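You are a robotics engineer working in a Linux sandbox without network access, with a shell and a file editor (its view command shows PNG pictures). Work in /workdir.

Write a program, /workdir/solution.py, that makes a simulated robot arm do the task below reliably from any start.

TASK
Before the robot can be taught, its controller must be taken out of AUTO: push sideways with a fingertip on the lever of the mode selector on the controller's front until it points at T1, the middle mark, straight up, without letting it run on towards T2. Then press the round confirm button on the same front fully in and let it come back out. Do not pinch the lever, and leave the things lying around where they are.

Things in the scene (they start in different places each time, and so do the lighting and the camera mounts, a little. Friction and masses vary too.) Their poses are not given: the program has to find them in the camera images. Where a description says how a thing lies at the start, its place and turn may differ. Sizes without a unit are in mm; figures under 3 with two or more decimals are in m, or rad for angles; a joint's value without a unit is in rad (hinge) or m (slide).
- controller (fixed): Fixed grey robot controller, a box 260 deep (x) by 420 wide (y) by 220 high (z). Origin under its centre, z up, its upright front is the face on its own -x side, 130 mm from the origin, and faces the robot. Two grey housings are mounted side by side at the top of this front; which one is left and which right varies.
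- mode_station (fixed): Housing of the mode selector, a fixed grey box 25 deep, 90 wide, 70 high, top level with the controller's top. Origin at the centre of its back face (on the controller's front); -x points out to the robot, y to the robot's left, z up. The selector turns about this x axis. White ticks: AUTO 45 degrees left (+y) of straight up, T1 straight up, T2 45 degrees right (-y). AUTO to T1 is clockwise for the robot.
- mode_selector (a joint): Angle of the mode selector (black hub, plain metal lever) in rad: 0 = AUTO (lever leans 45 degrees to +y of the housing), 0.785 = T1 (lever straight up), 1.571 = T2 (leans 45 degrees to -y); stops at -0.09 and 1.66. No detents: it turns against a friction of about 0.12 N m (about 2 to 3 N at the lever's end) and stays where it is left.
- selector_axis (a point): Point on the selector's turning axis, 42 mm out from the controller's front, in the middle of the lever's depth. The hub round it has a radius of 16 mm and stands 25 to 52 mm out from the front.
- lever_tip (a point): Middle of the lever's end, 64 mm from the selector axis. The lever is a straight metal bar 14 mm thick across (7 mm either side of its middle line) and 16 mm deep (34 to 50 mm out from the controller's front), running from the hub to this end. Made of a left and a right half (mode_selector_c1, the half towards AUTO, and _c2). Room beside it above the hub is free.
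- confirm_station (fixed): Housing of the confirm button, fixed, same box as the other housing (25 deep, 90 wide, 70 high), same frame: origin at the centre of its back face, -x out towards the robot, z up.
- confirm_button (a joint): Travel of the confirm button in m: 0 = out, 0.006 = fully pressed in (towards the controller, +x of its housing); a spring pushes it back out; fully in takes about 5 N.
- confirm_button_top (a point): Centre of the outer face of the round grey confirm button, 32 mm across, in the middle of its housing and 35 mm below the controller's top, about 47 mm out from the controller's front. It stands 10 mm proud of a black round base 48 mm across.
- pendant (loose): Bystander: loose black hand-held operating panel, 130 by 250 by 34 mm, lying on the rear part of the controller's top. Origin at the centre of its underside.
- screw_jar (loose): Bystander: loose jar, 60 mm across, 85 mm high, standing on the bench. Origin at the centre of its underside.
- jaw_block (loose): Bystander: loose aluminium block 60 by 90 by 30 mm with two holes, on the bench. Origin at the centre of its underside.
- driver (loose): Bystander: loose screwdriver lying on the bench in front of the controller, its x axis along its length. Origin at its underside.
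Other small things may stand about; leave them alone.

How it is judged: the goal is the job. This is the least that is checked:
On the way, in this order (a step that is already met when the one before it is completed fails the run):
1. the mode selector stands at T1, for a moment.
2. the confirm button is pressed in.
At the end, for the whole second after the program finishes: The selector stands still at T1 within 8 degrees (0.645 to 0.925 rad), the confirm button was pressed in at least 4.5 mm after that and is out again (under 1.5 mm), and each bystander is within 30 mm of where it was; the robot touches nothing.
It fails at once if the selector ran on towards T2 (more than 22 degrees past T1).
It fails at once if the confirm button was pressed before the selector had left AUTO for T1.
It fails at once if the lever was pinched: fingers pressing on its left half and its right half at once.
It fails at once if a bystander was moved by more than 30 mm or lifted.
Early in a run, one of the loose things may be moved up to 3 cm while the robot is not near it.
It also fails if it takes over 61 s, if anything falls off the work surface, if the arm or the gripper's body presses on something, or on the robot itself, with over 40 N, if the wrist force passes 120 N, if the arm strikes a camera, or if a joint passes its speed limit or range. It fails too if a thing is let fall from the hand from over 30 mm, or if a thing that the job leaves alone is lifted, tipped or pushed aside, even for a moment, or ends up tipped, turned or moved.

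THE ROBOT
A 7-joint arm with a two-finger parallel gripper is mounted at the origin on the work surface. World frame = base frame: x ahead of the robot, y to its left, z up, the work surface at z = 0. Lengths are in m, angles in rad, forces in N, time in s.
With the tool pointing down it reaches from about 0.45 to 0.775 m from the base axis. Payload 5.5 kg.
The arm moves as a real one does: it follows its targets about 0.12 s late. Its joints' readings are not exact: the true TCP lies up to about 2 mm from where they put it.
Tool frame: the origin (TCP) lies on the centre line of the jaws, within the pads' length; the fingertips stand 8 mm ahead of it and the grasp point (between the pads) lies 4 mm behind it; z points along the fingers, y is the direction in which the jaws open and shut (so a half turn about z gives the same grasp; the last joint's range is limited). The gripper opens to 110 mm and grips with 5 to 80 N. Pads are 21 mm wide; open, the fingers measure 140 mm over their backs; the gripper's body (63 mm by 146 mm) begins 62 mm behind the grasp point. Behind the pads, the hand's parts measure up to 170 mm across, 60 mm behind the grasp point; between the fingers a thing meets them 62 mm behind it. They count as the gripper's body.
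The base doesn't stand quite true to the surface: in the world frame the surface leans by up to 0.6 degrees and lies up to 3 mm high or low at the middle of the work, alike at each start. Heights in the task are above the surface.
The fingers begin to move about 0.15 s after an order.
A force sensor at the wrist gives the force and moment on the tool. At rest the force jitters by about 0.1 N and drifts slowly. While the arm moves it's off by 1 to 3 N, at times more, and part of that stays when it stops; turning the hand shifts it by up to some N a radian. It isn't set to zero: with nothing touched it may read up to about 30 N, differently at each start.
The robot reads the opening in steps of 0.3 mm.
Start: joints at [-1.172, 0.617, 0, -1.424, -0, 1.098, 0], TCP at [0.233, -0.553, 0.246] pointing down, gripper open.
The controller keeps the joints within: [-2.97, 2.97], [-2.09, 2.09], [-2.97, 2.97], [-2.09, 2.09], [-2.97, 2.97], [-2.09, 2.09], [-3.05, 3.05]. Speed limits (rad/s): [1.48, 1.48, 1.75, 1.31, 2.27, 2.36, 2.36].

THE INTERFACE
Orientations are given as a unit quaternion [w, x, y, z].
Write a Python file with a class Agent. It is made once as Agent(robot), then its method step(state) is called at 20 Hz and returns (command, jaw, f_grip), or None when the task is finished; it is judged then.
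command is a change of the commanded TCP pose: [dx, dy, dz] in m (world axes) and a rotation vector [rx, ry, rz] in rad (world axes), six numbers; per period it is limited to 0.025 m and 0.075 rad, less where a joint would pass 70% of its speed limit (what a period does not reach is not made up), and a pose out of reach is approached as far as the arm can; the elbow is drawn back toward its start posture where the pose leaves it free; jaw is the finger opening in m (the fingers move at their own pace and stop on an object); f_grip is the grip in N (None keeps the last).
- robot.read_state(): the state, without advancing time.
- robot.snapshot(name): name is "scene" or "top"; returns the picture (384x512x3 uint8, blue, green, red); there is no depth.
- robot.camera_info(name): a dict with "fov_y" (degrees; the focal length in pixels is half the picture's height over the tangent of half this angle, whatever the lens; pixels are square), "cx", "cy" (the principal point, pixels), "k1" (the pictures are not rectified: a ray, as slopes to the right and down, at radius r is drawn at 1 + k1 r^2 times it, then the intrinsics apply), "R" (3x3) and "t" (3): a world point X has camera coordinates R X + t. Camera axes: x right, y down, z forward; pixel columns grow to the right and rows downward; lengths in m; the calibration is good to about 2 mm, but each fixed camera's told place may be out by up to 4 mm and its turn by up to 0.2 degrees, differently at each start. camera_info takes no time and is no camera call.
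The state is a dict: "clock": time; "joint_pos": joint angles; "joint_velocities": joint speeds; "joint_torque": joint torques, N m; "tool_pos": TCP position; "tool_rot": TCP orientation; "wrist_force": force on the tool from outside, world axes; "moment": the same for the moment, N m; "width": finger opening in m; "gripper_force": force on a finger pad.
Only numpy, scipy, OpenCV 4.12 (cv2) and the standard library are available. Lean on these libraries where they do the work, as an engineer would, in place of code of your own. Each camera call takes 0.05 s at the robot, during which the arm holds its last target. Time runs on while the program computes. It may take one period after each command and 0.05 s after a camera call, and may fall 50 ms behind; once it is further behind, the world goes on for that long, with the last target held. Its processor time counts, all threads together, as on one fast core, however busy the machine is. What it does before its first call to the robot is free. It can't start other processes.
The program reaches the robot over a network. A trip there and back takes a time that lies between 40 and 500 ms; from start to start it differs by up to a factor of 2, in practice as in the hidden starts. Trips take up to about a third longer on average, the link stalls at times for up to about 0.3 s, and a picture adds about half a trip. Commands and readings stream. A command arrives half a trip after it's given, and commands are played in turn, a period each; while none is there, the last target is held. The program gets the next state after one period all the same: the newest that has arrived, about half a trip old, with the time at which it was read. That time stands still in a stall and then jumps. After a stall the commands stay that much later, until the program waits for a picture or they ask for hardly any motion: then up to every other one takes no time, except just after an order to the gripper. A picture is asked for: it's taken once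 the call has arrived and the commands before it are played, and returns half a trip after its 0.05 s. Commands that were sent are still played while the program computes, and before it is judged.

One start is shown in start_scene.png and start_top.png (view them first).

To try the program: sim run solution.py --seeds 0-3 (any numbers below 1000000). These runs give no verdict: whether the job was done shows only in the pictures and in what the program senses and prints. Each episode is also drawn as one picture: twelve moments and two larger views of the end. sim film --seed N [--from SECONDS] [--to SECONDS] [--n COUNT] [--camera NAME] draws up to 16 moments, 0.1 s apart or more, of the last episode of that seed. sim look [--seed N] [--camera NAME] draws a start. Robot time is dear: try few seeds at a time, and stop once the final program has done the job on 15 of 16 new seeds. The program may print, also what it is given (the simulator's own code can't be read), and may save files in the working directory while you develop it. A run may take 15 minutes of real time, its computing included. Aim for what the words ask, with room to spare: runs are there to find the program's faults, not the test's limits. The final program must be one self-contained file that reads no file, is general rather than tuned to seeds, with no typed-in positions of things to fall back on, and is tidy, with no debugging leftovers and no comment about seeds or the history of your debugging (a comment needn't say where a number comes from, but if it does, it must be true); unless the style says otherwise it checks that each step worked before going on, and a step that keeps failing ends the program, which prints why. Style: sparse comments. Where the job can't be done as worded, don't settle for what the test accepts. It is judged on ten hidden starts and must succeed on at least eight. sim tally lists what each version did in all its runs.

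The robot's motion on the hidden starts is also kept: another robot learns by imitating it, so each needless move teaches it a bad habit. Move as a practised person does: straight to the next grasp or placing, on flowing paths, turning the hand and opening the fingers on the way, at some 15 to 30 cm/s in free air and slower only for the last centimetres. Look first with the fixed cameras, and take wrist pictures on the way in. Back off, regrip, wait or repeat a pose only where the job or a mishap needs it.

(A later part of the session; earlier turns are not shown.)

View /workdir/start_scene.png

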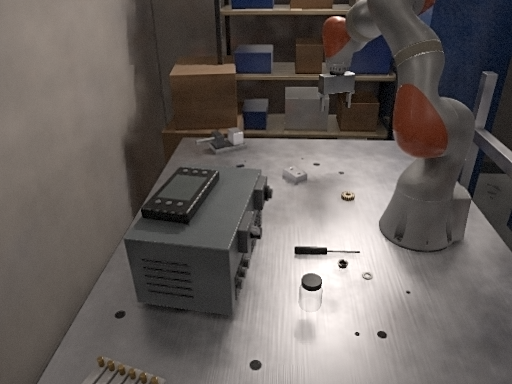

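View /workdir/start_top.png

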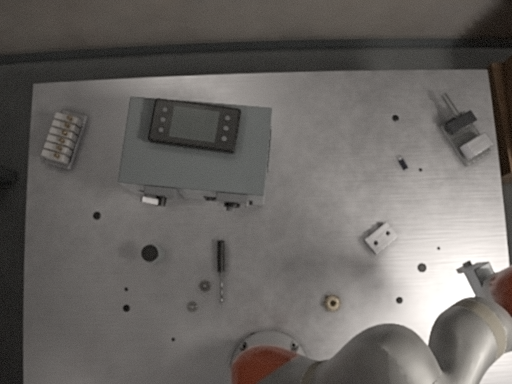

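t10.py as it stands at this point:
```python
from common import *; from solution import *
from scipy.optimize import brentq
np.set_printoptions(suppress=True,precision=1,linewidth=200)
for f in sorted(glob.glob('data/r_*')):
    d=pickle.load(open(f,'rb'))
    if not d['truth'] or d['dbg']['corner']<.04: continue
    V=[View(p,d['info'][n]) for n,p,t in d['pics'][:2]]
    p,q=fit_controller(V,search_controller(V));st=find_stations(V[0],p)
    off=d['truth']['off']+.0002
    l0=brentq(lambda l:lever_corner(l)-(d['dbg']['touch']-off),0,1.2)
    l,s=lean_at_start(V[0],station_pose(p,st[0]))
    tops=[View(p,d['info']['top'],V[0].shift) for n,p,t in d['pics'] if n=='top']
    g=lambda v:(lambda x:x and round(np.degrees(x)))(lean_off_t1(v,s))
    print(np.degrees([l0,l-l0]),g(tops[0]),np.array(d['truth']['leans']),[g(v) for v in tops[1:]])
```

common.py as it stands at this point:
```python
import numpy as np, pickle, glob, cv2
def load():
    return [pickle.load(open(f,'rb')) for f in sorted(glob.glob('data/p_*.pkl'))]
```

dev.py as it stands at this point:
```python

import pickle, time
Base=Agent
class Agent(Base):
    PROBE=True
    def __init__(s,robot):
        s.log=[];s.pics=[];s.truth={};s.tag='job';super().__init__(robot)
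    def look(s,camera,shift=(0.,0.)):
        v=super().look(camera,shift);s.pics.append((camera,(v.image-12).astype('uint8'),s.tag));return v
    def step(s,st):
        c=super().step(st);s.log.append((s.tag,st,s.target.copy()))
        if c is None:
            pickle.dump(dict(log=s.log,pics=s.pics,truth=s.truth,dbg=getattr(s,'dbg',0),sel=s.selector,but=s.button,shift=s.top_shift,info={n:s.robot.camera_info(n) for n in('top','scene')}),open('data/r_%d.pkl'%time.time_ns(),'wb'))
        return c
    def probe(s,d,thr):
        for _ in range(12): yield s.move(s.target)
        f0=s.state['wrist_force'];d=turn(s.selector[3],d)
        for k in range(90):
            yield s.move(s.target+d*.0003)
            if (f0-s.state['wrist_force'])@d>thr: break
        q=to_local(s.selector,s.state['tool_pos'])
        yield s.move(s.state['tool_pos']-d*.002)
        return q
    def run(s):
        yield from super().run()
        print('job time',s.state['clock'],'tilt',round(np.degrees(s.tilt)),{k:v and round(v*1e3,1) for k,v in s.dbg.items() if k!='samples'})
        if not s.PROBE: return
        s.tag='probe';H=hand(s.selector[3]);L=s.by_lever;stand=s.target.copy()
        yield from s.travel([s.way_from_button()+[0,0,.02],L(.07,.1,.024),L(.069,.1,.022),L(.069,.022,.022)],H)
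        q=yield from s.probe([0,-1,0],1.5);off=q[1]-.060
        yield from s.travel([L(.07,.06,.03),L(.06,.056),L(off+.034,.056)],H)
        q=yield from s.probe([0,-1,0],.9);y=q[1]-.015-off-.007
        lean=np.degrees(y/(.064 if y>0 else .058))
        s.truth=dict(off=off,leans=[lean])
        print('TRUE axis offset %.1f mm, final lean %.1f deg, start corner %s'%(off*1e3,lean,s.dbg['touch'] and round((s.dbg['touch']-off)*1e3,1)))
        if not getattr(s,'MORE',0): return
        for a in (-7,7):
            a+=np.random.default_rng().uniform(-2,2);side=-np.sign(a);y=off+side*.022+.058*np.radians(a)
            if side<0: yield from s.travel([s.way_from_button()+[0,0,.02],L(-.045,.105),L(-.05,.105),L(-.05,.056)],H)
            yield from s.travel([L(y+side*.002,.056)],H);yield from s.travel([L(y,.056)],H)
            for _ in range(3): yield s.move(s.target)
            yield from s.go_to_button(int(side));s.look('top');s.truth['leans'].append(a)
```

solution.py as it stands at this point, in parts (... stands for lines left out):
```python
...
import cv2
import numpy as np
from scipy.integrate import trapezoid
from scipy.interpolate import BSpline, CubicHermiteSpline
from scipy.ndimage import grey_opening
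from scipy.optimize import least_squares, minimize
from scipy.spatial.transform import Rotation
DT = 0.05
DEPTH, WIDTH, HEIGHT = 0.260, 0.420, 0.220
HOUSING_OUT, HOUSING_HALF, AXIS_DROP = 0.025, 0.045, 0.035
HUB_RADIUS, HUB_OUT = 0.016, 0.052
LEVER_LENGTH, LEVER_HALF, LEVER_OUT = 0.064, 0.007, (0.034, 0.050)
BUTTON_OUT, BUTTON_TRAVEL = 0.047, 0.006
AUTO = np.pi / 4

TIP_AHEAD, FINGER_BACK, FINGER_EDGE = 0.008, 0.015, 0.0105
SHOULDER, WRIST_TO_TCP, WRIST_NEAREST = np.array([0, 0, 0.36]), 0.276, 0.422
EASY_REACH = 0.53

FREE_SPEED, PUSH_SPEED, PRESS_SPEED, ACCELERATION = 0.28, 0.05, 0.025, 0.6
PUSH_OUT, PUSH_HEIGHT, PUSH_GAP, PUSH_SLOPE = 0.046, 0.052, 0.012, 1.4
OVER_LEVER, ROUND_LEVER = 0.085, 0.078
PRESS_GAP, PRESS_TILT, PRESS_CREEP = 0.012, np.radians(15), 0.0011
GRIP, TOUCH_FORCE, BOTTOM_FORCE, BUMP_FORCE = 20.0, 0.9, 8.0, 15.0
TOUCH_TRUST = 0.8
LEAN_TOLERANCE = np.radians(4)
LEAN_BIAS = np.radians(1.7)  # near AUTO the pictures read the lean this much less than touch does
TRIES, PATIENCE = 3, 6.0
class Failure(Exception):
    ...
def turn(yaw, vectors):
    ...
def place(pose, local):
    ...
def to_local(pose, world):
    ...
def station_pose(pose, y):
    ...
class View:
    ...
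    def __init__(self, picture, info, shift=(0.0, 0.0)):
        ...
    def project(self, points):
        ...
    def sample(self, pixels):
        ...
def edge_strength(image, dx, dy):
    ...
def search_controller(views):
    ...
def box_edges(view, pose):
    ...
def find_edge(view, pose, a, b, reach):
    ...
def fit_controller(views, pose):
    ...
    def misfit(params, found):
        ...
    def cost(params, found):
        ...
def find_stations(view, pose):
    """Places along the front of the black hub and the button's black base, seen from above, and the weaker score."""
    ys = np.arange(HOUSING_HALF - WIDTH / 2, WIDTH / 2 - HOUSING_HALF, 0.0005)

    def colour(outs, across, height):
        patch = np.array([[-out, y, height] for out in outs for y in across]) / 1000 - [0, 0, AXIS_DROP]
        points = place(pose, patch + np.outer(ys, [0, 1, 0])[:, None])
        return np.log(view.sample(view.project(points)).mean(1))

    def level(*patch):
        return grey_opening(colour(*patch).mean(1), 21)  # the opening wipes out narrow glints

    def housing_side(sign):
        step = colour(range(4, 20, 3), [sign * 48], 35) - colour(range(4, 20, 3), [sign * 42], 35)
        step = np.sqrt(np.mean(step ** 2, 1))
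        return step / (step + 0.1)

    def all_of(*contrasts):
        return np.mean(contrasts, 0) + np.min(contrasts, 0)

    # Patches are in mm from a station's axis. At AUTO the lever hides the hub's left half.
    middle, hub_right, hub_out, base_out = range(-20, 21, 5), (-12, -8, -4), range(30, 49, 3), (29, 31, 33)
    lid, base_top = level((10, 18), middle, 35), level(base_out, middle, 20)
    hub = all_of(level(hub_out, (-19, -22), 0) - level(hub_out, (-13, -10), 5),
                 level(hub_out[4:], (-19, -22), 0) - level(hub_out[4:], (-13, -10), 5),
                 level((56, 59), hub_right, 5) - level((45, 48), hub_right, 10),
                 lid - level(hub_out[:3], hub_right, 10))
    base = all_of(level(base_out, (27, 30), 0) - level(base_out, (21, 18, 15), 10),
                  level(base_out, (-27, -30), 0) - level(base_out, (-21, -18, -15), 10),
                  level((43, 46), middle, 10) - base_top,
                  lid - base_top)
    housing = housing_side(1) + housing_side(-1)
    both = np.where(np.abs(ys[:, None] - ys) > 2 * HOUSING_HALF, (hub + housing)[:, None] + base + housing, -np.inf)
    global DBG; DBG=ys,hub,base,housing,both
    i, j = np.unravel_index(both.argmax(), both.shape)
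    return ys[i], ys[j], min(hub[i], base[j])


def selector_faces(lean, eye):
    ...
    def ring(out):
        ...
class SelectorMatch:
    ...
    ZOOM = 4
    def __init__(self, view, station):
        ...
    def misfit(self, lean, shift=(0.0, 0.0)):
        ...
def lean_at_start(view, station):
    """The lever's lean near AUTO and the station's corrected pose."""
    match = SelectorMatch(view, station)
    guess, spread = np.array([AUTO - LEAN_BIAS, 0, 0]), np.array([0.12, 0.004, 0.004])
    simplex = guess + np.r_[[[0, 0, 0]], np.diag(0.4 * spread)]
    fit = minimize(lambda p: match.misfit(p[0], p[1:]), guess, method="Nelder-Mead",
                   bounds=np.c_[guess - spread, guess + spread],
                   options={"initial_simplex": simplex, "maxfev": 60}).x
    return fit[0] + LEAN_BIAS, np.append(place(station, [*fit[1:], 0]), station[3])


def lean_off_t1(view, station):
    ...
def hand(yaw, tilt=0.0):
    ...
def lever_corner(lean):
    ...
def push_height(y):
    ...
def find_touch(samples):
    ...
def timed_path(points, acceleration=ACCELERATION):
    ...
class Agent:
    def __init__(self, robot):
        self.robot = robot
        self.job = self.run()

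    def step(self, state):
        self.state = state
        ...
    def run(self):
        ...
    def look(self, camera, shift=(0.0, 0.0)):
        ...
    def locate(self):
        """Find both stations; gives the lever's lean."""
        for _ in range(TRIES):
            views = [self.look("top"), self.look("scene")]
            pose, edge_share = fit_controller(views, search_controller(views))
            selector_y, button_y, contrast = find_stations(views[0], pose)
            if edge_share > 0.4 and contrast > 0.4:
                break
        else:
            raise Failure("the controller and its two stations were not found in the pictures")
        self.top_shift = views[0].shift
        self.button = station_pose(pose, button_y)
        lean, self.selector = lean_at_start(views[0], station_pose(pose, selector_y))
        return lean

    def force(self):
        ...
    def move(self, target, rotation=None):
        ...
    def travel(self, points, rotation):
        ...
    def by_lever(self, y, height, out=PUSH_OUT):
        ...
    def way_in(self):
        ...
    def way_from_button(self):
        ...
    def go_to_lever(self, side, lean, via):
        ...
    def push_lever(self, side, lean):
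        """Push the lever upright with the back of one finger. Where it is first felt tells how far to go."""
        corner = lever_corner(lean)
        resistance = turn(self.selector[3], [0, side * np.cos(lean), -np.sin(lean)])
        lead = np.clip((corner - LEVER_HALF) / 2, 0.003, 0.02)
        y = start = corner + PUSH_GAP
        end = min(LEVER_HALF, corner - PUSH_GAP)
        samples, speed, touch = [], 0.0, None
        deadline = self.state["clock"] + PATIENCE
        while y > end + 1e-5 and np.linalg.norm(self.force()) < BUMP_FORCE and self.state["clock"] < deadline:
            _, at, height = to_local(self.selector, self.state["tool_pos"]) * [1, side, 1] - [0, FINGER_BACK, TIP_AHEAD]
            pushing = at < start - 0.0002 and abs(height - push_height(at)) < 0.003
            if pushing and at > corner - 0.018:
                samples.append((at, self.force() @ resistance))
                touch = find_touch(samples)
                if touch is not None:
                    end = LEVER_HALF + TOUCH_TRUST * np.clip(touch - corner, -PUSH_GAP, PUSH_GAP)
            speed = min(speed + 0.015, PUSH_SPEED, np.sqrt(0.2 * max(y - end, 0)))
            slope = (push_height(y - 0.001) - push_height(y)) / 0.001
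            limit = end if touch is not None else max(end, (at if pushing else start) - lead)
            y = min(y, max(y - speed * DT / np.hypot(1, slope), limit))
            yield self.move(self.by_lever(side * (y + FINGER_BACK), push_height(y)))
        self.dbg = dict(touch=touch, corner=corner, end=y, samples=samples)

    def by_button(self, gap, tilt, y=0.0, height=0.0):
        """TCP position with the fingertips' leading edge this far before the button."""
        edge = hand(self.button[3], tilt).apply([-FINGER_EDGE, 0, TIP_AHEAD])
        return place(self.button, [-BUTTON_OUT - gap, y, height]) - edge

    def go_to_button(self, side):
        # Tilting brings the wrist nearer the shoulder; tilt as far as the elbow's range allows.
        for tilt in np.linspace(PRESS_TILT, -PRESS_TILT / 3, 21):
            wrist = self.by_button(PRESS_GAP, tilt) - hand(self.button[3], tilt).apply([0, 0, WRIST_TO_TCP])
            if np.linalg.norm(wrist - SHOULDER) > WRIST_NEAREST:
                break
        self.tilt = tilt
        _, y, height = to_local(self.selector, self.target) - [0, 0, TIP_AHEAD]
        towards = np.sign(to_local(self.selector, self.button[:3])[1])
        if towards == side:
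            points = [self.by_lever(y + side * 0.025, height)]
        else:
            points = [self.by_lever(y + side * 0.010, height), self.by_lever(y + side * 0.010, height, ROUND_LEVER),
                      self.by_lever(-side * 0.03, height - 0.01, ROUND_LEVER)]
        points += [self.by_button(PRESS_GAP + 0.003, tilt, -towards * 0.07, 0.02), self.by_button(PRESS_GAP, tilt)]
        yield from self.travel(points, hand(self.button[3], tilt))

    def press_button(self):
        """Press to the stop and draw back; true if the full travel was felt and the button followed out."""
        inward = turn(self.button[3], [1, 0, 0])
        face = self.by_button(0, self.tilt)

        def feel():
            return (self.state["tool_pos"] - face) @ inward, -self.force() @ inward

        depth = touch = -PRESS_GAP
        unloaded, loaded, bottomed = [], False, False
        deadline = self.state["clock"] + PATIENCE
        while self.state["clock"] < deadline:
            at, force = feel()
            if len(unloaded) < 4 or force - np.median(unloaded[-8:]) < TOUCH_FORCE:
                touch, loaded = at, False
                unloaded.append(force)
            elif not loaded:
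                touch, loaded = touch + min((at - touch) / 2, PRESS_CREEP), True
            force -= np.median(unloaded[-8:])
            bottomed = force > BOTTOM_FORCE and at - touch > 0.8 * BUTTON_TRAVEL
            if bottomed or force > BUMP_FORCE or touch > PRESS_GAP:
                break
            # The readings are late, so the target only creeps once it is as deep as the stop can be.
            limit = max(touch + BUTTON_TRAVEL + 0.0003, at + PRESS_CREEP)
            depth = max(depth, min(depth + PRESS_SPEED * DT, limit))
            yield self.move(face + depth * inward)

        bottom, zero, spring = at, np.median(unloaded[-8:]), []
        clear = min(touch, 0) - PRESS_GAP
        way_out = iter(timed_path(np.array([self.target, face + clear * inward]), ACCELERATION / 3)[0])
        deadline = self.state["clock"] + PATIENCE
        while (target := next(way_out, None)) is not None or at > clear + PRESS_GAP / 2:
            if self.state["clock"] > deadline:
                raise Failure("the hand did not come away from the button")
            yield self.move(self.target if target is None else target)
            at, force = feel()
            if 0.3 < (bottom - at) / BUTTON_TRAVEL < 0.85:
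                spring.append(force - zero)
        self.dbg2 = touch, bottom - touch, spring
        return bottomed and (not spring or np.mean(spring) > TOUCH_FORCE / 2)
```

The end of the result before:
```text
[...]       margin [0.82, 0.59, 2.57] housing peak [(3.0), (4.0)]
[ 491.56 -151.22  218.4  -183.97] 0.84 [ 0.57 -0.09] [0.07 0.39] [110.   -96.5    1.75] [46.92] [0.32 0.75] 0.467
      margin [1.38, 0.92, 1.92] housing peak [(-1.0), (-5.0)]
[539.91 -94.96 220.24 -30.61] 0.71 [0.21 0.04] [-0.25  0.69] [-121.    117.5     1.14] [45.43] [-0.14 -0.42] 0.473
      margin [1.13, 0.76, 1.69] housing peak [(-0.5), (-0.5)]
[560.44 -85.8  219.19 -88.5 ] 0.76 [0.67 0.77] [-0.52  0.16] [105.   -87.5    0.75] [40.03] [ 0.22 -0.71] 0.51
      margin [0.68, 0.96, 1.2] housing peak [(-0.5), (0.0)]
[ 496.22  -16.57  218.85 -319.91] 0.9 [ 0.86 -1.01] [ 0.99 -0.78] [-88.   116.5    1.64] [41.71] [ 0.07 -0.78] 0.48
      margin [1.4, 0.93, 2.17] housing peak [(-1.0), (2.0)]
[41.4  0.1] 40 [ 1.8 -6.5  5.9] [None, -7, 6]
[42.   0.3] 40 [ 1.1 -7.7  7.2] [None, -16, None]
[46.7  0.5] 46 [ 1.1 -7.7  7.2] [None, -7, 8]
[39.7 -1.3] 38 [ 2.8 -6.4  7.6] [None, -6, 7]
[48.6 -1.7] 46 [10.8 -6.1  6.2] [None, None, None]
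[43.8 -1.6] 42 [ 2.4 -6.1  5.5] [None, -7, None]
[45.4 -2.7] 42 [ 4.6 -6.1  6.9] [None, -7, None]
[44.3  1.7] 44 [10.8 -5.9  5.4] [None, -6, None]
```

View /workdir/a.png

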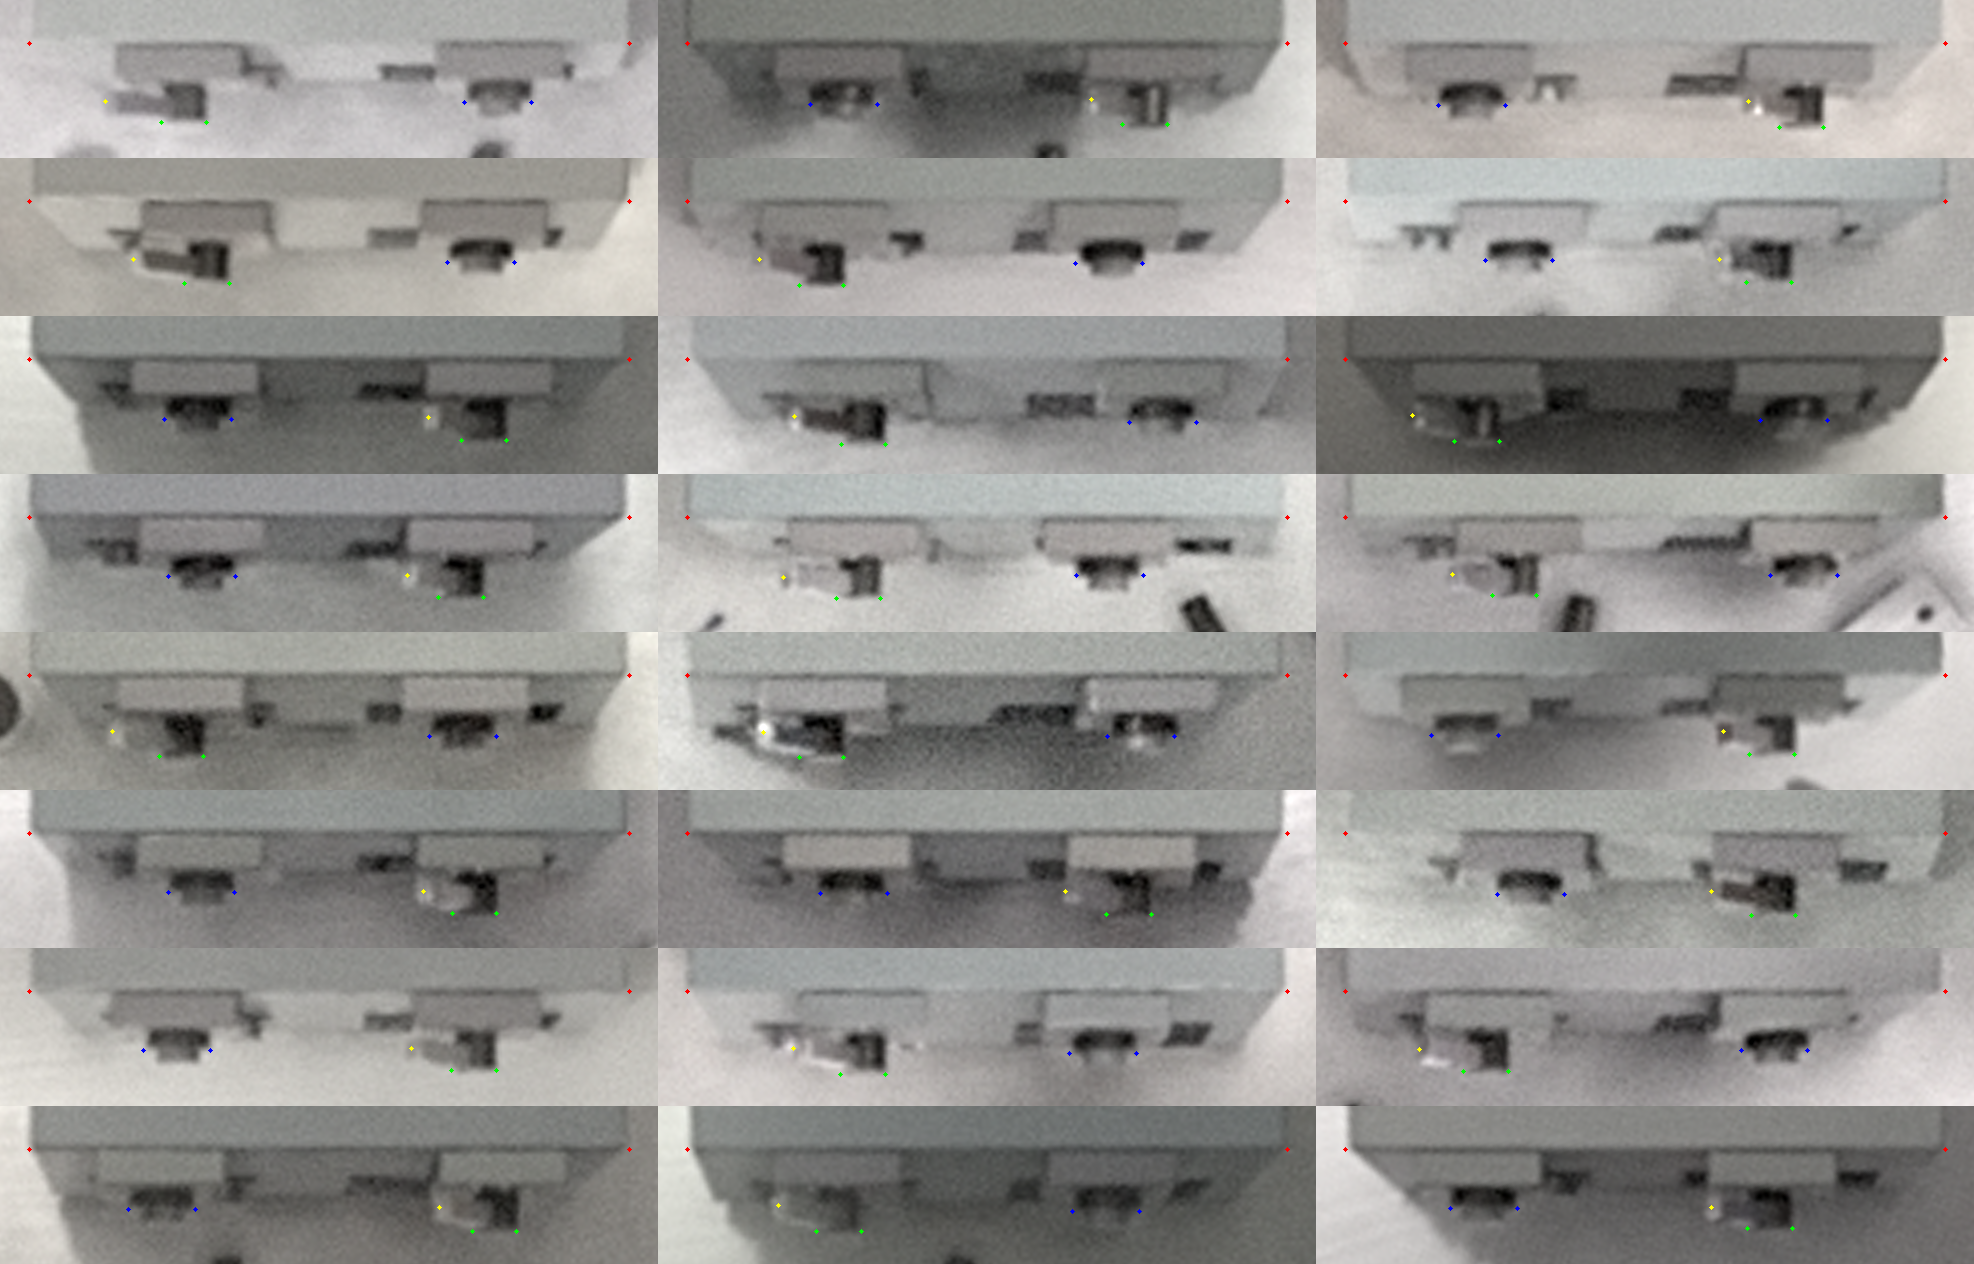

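```bash
cd /workdir; python3 - <<'E'
s=open('solution.py').read()
def rep(a,b):
    global s
    assert s.count(a)==1,a
    s=s.replace(a,b)
rep("    global DBG; DBG=ys,hub,base,housing,both\n","")
rep("[0.12, 0.004, 0.004]","[0.11, 0.003, 0.0012]")
rep("contrast > 0.4","contrast > 0.25")
open('solution.py','w').write(s)
s=open('dev.py').read()
s=s.replace("        if not s.PROBE: return","        print('press',np.round(np.array(s.dbg2[:2])*1e3,1),np.round(s.dbg2[2],1),'job peak N',round(max(np.linalg.norm(l[1]['wrist_force']-s.rest_force) for l in s.log),1),'j4',round(max(abs(l[1]['joint_pos'][3]) for l in s.log),3),'pose',s.selector.round(3))\n        if not s.PROBE: return")
s=s.replace("yield s.move(s.state['tool_pos']-d*.002)","yield s.move(s.state['tool_pos']-d*.002)\n        for _ in range(4): yield s.move(s.target)")
open('dev.py','w').write(s)
E
python3 t10.py; cat solution.py dev.py > run.py; sim run run.py --seeds 100-103 | grep -v drawn;  sim run run.py --seeds 108-111 | grep -v drawn
```

```text
[41.4 -0.2] 40 [ 1.8 -6.5  5.9] [None, -7, 6]
[42.   0.3] 40 [ 1.1 -7.7  7.2] [None, -14, 5]
[46.7 -0.6] 44 [ 1.1 -7.7  7.2] [None, -8, 7]
[39.7 -0.6] 38 [ 2.8 -6.4  7.6] [None, -6, 7]
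[48.6 -0.6] 46 [10.8 -6.1  6.2] [None, None, None]
[43.8 -1.1] 42 [ 2.4 -6.1  5.5] [None, -7, None]
[45.4 -1.3] 42 [ 4.6 -6.1  6.9] [None, -7, None]
[44.3  0.8] 42 [10.8 -5.9  5.4] [None, -7, None]
seed 100: ran (20.82 s, 0.38 s of it while the program computed)
  peaks (forces smoothed over 0.04 s; joint_speed as a share of its limit): {'wrist_N': 13.13, 'joint_speed': 0.37}
  printed:
    Selector at T1, confirm button pressed and released
    job time 10.8083 tilt 6 {'touch': np.float64(55.3), 'corner': np.float64(51.8), 'end': np.float64(9.9)}
    press [2.2 6.3] [2.6] job peak N 12.6 j4 2.048 pose [0.499 0.229 0.183 0.063]
    TRUE axis offset 4.2 mm, final lean -1.2 deg, start corner 51.1
seed 101: ran (19.73 s, 0.38 s of it while the program computed)
  peaks (forces smoothed over 0.04 s; joint_speed as a share of its limit): {'wrist_N': 13.55, 'joint_speed': 0.46}
  printed:
    Selector at T1, confirm button pressed and released
    job time 9.1167 tilt 15 {'touch': np.float64(44.0), 'corner': np.float64(47.4), 'end': np.float64(4.3)}
    press [-1.8  5.7] [2.] job peak N 14.2 j4 1.965 pose [ 0.589 -0.148  0.182  0.039]
    TRUE axis offset -3.7 mm, final lean 1.1 deg, start corner 47.7
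seed 102: ran (18.92 s, 0.38 s of it while the program computed)
  peaks (forces smoothed over 0.04 s; joint_speed as a share of its limit): {'wrist_N': 19.44, 'joint_speed': 0.43}
  printed:
    Selector at T1, confirm button pressed and released
    job time 9.0667 tilt 15 {'touch': np.float64(48.2), 'corner': np.float64(45.5), 'end': np.float64(9.2)}
    press [-0.7  6.3] [2.8 2.4] job peak N 13.5 j4 2.03 pose [ 0.567 -0.027  0.184  0.164]
    TRUE axis offset -1.2 mm, final lean 3.3 deg, start corner 49.5
seed 103: ran (22.1 s, 0.4 s of it while the program computed)
  peaks (forces smoothed over 0.04 s; joint_speed as a share of its limit): {'wrist_N': 15.98, 'joint_speed': 0.39}
  printed:
    Selector at T1, confirm button pressed and released
    job time 10.9583 tilt 15 {'touch': np.float64(47.6), 'corner': np.float64(51.8), 'end': np.float64(3.6)}
    press [3.1 6.2] [3.8 2.7 1.8] job peak N 13.6 j4 2.025 pose [0.552 0.155 0.185 0.059]
    TRUE axis offset -7.8 mm, final lean 4.4 deg, start corner 55.4
4 run
seed 108: ran (19.32 s, 0.38 s of it while the program computed)
  peaks (forces smoothed over 0.04 s; joint_speed as a share of its limit): {'wrist_N': 19.34, 'joint_speed': 0.54}
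  printed:
    Selector at T1, confirm button pressed and released
    job time 9.0417 tilt 9 {'touch': np.float64(48.2), 'corner': np.float64(49.3), 'end': np.float64(6.1)}
    press [2.1 6.6] [3.] job peak N 13.3 j4 2.057 pose [ 0.564 -0.127  0.185  0.242]
    TRUE axis offset -3.2 mm, final lean 2.4 deg, start corner 51.3
seed 109: ran (21.22 s, 0.39 s of it while the program computed)
  peaks (forces smoothed over 0.04 s; joint_speed as a share of its limit): {'wrist_N': 25.11, 'joint_speed': 0.6}
  printed:
    Selector at T1, confirm button pressed and released
    job time 10.6333 tilt 6 {'touch': np.float64(47.8), 'corner': np.float64(48.4), 'end': np.float64(6.6)}
    press [-0.5  6.1] [3.3 2.3] job peak N 13.2 j4 2.058 pose [ 0.565  0.194  0.181 -0.392]
    TRUE axis offset 0.3 mm, final lean -0.4 deg, start corner 47.5
seed 110: ran (19.96 s, 0.4 s of it while the program computed)
  peaks (forces smoothed over 0.04 s; joint_speed as a share of its limit): {'wrist_N': 13.74, 'joint_speed': 0.41}
  printed:
    Selector at T1, confirm button pressed and released
    job time 10.1583 tilt 15 {'touch': np.float64(50.7), 'corner': np.float64(45.5), 'end': np.float64(11.2)}
    press [3.9 6.3] [3.1 1.8] job peak N 13.1 j4 2.035 pose [ 0.586  0.116  0.184 -0.152]
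    TRUE axis offset 4.4 mm, final lean 0.2 deg, start corner 46.3
seed 111: ran (20.25 s, 0.37 s of it while the program computed)
  peaks (forces smoothed over 0.04 s; joint_speed as a share of its limit): {'wrist_N': 15.97, 'joint_speed': 0.36}
  printed:
    Selector at T1, confirm button pressed and released
    job time 10.0667 tilt 6 {'touch': np.float64(53.1), 'corner': np.float64(51.2), 'end': np.float64(8.5)}
    press [1.5 6.4] [2.2] job peak N 12.7 j4 2.078 pose [ 0.485 -0.045  0.184 -0.204]
    TRUE axis offset 3.1 mm, final lean -1.2 deg, start corner 50.0
4 run
```

```bash
cd /workdir; cat > t12.py <<'E'
from common import *; from solution import *
np.set_printoptions(suppress=True,precision=1,linewidth=150)
for f in sorted(glob.glob('data/r_*'))[-8:]:
    d=pickle.load(open(f,'rb'));L=d['log'];F0=L[0][1]['wrist_force']
    J=[l for l in L if l[0]=='job'];k=np.argmax([abs(l[1]['joint_pos'][3]) for l in J]);s=J[k][1]
    print(d['sel'].round(3)*1e3,'j4',s['joint_pos'][3].round(3),s['clock'],to_local(d['but'],s['tool_pos'])*1e3)
    print(np.array(d['dbg']['samples']).T*[[1e3],[1]])
    if d['truth']['off']<-.007:
        for t,s,c in L:
            q=to_local(d['sel'],s['tool_pos'])*1e3
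            if t=='probe' and ((abs(q[2]-30)<1 and q[1]<56) or (abs(q[2]-64)<1 and q[1]<22)): print(s['clock'],q,turn(-d['sel'][3],s['wrist_force']-F0))
E
python3 t12.py
```

```bash
cd /workdir; sim film --seed 103 --from 3 --to 11 --n 16 --camera scene
```

```text
[567. -27. 184. 164.] j4 -2.03 7.2667 [-71.3  -0.2   5.1]
[[57.3 57.1 56.7 55.6 54.4 53.1 51.6 50.5 49.  47.4 46.  44.5 43.2 41.3 39.7 38.  36.2 34.3 32.4 30.4 28.4]
 [-0.   0.3  0.4  0.1 -0.   0.1  0.5  0.1  0.2  2.6  2.8  2.5  2.5  2.6  2.6  3.   2.9  2.7  2.6  2.7  3.3]]
[ 589. -148.  182.   39.] j4 -1.965 7.3167 [-71.2  -0.1   5. ]
[[57.8 57.2 56.8 55.9 54.7 53.3 51.9 50.4 49.  47.6 46.1 44.6 43.4 41.9 40.  38.6 36.5 34.7 32.8 30.8]
 [-0.8 -0.7  0.4  0.3  0.2 -0.2  0.3  0.2 -0.3 -0.2 -0.5 -0.4  2.   2.5  2.4  2.4  2.5  2.6  2.2  2. ]]
[552. 155. 185.  59.] j4 -2.025 8.9083 [-71.2   0.1   5. ]
[[63.  62.1 61.  59.8 58.  56.8 55.6 53.9 52.4 51.  50.7 50.7 50.7 50.7 44.4 44.1 44.  43.3 42.4 40.8 39.5 37.8 36.3 33.9]
 [ 0.8  0.6  0.6  0.1  0.1  0.5  0.3  0.3  0.2  0.2  0.4  0.4  0.4  0.4  1.7  1.9  2.5  3.6  3.   3.   2.9  2.9  2.6  2.9]]
16.4583 [-22.   55.9  30. ] [-0.2  0.3  0. ]
16.5083 [-22.   55.6  30. ] [-0.2  0.3  0.3]
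16.5667 [-22.   55.2  30. ] [-0.3  0.   0. ]
16.6083 [-22.  55.  30.] [-0.1  0.3 -0.1]
16.6583 [-22.   54.7  30. ] [-0.4  0.2  0. ]
16.7167 [-22.   54.3  30. ] [-0.1  0.3  0.1]
16.7667 [-22.  54.  30.] [-0.1  0.   0. ]
16.8167 [-22.   53.7  30. ] [-0.2  0.1 -0. ]
16.8417 [-22.   53.6  30. ] [-0.2  0.2  0.1]
16.9083 [-22.   53.2  30. ] [-0.5  0.1 -0. ]
16.95 [-22.   52.9  30. ] [-0.4  0.3 -0.1]
17.0083 [-22.   52.6  30. ] [-0.6  0.2 -0.1]
17.0583 [-22.   52.3  30. ] [-0.5  1.5 -0.3]
17.1083 [-22.   52.2  30. ] [-0.3  5.8 -0.9]
17.1583 [-22.   52.1  30. ] [-0.2  9.  -1.5]
17.2 [-22.   52.1  30. ] [-0.1 11.6 -2.1]
17.2583 [-22.  52.  30.] [ 0.1 15.4 -3. ]
17.3083 [-22.   52.1  30. ] [ 0.  16.1 -3.5]
17.3583 [-22.1  52.5  30. ] [-0.3 -0.5 -0.2]
17.4083 [-22.   53.1  30. ] [-0.2  0.5 -0.4]
17.4583 [-22.   53.7  30. ] [-0.2  0.7 -0.2]
17.5083 [-22.  54.  30.] [-0.2  0.6 -0.1]
17.5583 [-22.   54.1  30. ] [-0.2  0.4 -0.3]
17.6167 [-22.1  54.3  30.3] [-0.1  0.1 -0.8]
17.6583 [-22.3  54.6  31. ] [ 0.   0.1 -1.3]
19.9583 [-46.   21.8  64. ] [ 0.   0.2 -0.3]
20.0167 [-46.   21.4  64. ] [-0.   0.4 -0.2]
20.05 [-46.   21.2  64. ] [-0.2  0.3 -0.1]
20.1167 [-46.   20.8  64. ] [ 0.1  0.4 -0.1]
20.1583 [-46.   20.6  64. ] [ 0.   0.2 -0.2]
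20.2083 [-46.   20.3  64. ] [-0.1  0.2 -0.2]
20.2583 [-46.  20.  64.] [-0.1  0.1 -0.2]
20.3083 [-46.   19.7  64. ] [-0.1  0.  -0.4]
20.3583 [-46.   19.4  64. ] [ 0.   0.2 -0.3]
20.4167 [-46.   19.1  64. ] [-0.   2.3 -0. ]
20.4583 [-46.   18.9  64. ] [-0.1  2.2  0.5]
20.5083 [-46.   18.6  64. ] [-0.4  2.4  1.3]
20.5583 [-46.   18.3  64.1] [-0.7  2.5  2. ]
20.6083 [-46.   18.2  64.1] [-0.6  1.2  1.6]
20.6583 [-46.  19.  64.] [-0.   0.4  0.1]
[499. 229. 183.  63.] j4 -2.048 8.8583 [-70.3   0.2   6.9]
[[63.3 62.5 61.5 60.2 59.1 57.4 56.  54.6 53.2 51.8 50.3 49.1 47.4 46.  44.5 42.9 41.3 39.7 38.  36.2 34.6]
 [ 1.   0.7  0.8  0.5  0.2  0.3 -0.2  2.5  2.7  2.7  2.7  2.5  2.6  2.9  2.5  2.1  2.1  2.   2.5  2.8  2.5]]
[ 564. -127.  185.  242.] j4 -2.057 6.8917 [-70.6  -0.2   6.3]
[[60.8 60.  58.9 57.8 56.1 54.7 53.3 52.  50.3 48.9 47.5 46.1 44.6 43.1 41.5 39.8 38.1 36.6 34.5 32.9]
 [ 0.7  0.8  0.1 -0.1 -0.3  0.  -0.  -0.2  0.2 -0.2  2.7  2.8  3.1  1.8  2.1  2.6  2.3  2.5  2.7  2. ]]
[ 586.  116.  184. -152.] j4 -2.035 8.2083 [-71.2   0.2   5.1]
[[57.  56.3 55.4 54.  52.8 51.4 50.  48.4 46.9 45.5 44.  42.5 40.8 39.2 37.4 35.6 34.  31.8 29.8 27.7]
 [ 1.5  1.3  1.1 -0.   0.   0.8  3.   3.1  2.9  2.9  3.3  3.2  2.5  3.2  3.2  3.5  3.1  3.2  3.1  3. ]]
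[ 485.  -45.  184. -204.] j4 -2.078 7.2583 [-73.5  91.   30.8]
[[62.9 62.6 62.6 60.1 59.1 58.2 57.4 56.7 55.3 53.9 52.3 50.9 49.7 48.2 46.8 45.6 43.8 42.2 40.3 38.9 36.9 35.3 33.5]
 [ 0.9  0.7  0.7  0.7 -0.6  0.3  0.5  0.4 -0.   0.7  2.9  2.4  2.6  2.3  2.6  2.1  2.2  2.4  2.6  2.3  2.4  2.4  2.9]]
[ 565.  194.  181. -392.] j4 -2.058 8.85 [-70.2   0.1   6.9]
[[60.  59.4 58.3 57.1 55.7 54.1 52.9 51.4 49.7 48.5 47.1 45.7 44.2 42.7 41.1 39.4 37.7 36.2 34.  32. ]
 [ 0.3  0.1  0.3  0.2  0.3 -0.3 -0.4  0.1 -0.3 -0.5  2.2  2.6  2.4  2.1  2.3  2.2  2.7  2.4  2.1  2.3]]
```

```text
picture: /workdir/pics/part_0_103.png
```

```bash
cd /workdir; python3 - <<'E'
s=open('solution.py').read()
def rep(a,b):
    global s
    assert s.count(a)==1,a
    s=s.replace(a,b)
rep("        self.dbg = dict(touch=touch, corner=corner, end=y, samples=samples)\n","")
rep("        self.dbg2 = touch, bottom - touch, spring\n","")
rep("depth = touch = -PRESS_GAP","depth = touch = (self.target - face) @ inward")
rep("0.046, 0.052, 0.012, 1.4","0.046, 0.052, 0.013, 1.4")
a=s.index("    def go_to_button");b=s.index("    def press_button")
s=s[:a]+'''    def go_to_button(self, side):
        towards = np.sign(to_local(self.selector, self.button[:3])[1])
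        # Tilting brings the wrist nearer the shoulder; tilt as far as the elbow's range allows.
        for self.tilt in np.linspace(PRESS_TILT, -PRESS_TILT / 3, 21):
            rotation = hand(self.button[3], self.tilt)
            arrival = [self.by_button(PRESS_GAP + 0.003, -towards * 0.07, 0.02), self.by_button(PRESS_GAP)]
            wrists = arrival - rotation.apply([0, 0, WRIST_TO_TCP])
            if np.linalg.norm(wrists - SHOULDER, axis=1).min() > WRIST_NEAREST:
                break
        _, y, height = to_local(self.selector, self.target) - [0, 0, TIP_AHEAD]
        if towards == side:
            points = [self.by_lever(y + side * 0.025, height)]
        else:
            points = [self.by_lever(y + side * 0.010, height), self.by_lever(y + side * 0.010, height, ROUND_LEVER),
                      self.by_lever(-side * 0.03, height - 0.01, ROUND_LEVER)]
        yield from self.travel(points + arrival, rotation)

'''+s[b:]
rep("def by_button(self, gap, tilt, y=0.0","def by_button(self, gap, y=0.0")
rep("edge = hand(self.button[3], tilt)","edge = hand(self.button[3], self.tilt)")
rep("self.by_button(0, self.tilt)","self.by_button(0)")
rep("        self.job = self.run()\n","""        self.job = self.run()
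        self.state = self.target = self.rotation = self.rest_force = None
        self.selector = self.button = self.top_shift = self.tilt = None
""")
rep("""        for self.tilt in np.linspace(PRESS_TILT, -PRESS_TILT / 3, 21):
            rotation = hand(self.button[3], self.tilt)
""","""        for tilt in np.linspace(PRESS_TILT, -PRESS_TILT / 3, 21):
            self.tilt, rotation = tilt, hand(self.button[3], tilt)
""")
open('solution.py','w').write(s)
import re
s=open('dev.py').read()
s=re.sub(r"        print\('job time.*\n","",s)
s=s.replace("print('press',np.round(np.array(s.dbg2[:2])*1e3,1),np.round(s.dbg2[2],1),","print('job time',s.state['clock'],'tilt',round(np.degrees(s.tilt)),")
s=s.replace(", start corner %s'%(off*1e3,lean,s.dbg['touch'] and round((s.dbg['touch']-off)*1e3,1))","'%(off*1e3,lean)")
open('dev.py','w').write(s)
E
cat > bad.py <<'E'
_push=Base.push_lever
def bad_push(s,side,lean):
    first=not hasattr(s,'n');s.n=1
    if first and BAD>0:
        g=_push(s,side,lean)
        for c in g:
            yield c
            if to_local(s.selector,s.target)[1]<.022+BAD: break
    else:
        yield from _push(s,side,lean)
        if first: yield from s.travel([s.target+turn(s.selector[3],[0,BAD,0])],s.rotation)
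Base.push_lever=bad_push
E
(cat solution.py dev.py bad.py; echo "BAD=.013") > run.py; sim run run.py --seeds 4-5 | grep -v drawn; (cat solution.py dev.py bad.py; echo "BAD=-.010") > run.py; sim run run.py --seeds 110-111 | grep -v drawn;  sim run run.py --seeds 0 | grep -v drawn
```

View /workdir/pics/part_0_103.png

```text
seed 4: ran (23.99 s, 0.4 s of it while the program computed)
  peaks (forces smoothed over 0.04 s; joint_speed as a share of its limit): {'wrist_N': 15.89, 'joint_speed': 0.47}
  printed:
    The lever is seen +16 degrees from T1
    Selector at T1, confirm button pressed and released
    job time 13.1583 tilt 15 job peak N 13.1 j4 1.865 pose [ 0.596 -0.146  0.184 -0.11 ]
    TRUE axis offset -5.0 mm, final lean 1.4 deg
seed 5: ran (25.47 s, 0.35 s of it while the program computed)
  peaks (forces smoothed over 0.04 s; joint_speed as a share of its limit): {'wrist_N': 13.99, 'joint_speed': 0.59}
  printed:
    The lever is seen +12 degrees from T1
    Selector at T1, confirm button pressed and released
    job time 15.1083 tilt 15 job peak N 14.0 j4 2.046 pose [ 0.573  0.248  0.183 -0.116]
    TRUE axis offset -2.2 mm, final lean 2.6 deg
2 run
seed 110: ran (24.87 s, 0.42 s of it while the program computed)
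  peaks (forces smoothed over 0.04 s; joint_speed as a share of its limit): {'wrist_N': 13.54, 'joint_speed': 0.51}
  printed:
    The lever is seen -9 degrees from T1
    Selector at T1, confirm button pressed and released
    job time 14.8417 tilt 15 job peak N 13.1 j4 2.035 pose [ 0.586  0.116  0.184 -0.152]
    TRUE axis offset 4.4 mm, final lean -2.0 deg
seed 111: ran (25.23 s, 0.44 s of it while the program computed)
  peaks (forces smoothed over 0.04 s; joint_speed as a share of its limit): {'wrist_N': 15.95, 'joint_speed': 0.34}
  printed:
    The lever is seen -24 degrees from T1
    Selector at T1, confirm button pressed and released
    job time 14.6583 tilt 3 job peak N 13.1 j4 2.053 pose [ 0.485 -0.045  0.184 -0.204]
    TRUE axis offset 3.1 mm, final lean -3.6 deg
2 run
seed 0: ran (28.57 s, 0.38 s of it while the program computed)
  peaks (forces smoothed over 0.04 s; joint_speed as a share of its limit): {'wrist_N': 21.45, 'joint_speed': 0.5}
  printed:
    The lever is seen -18 degrees from T1
    The lever is seen +6 degrees from T1
    Selector at T1, confirm button pressed and released
    job time 18.35 tilt 12 job peak N 13.9 j4 2.058 pose [ 0.553 -0.158  0.186  0.075]
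    TRUE axis offset -1.4 mm, final lean 2.2 deg
1 run
```

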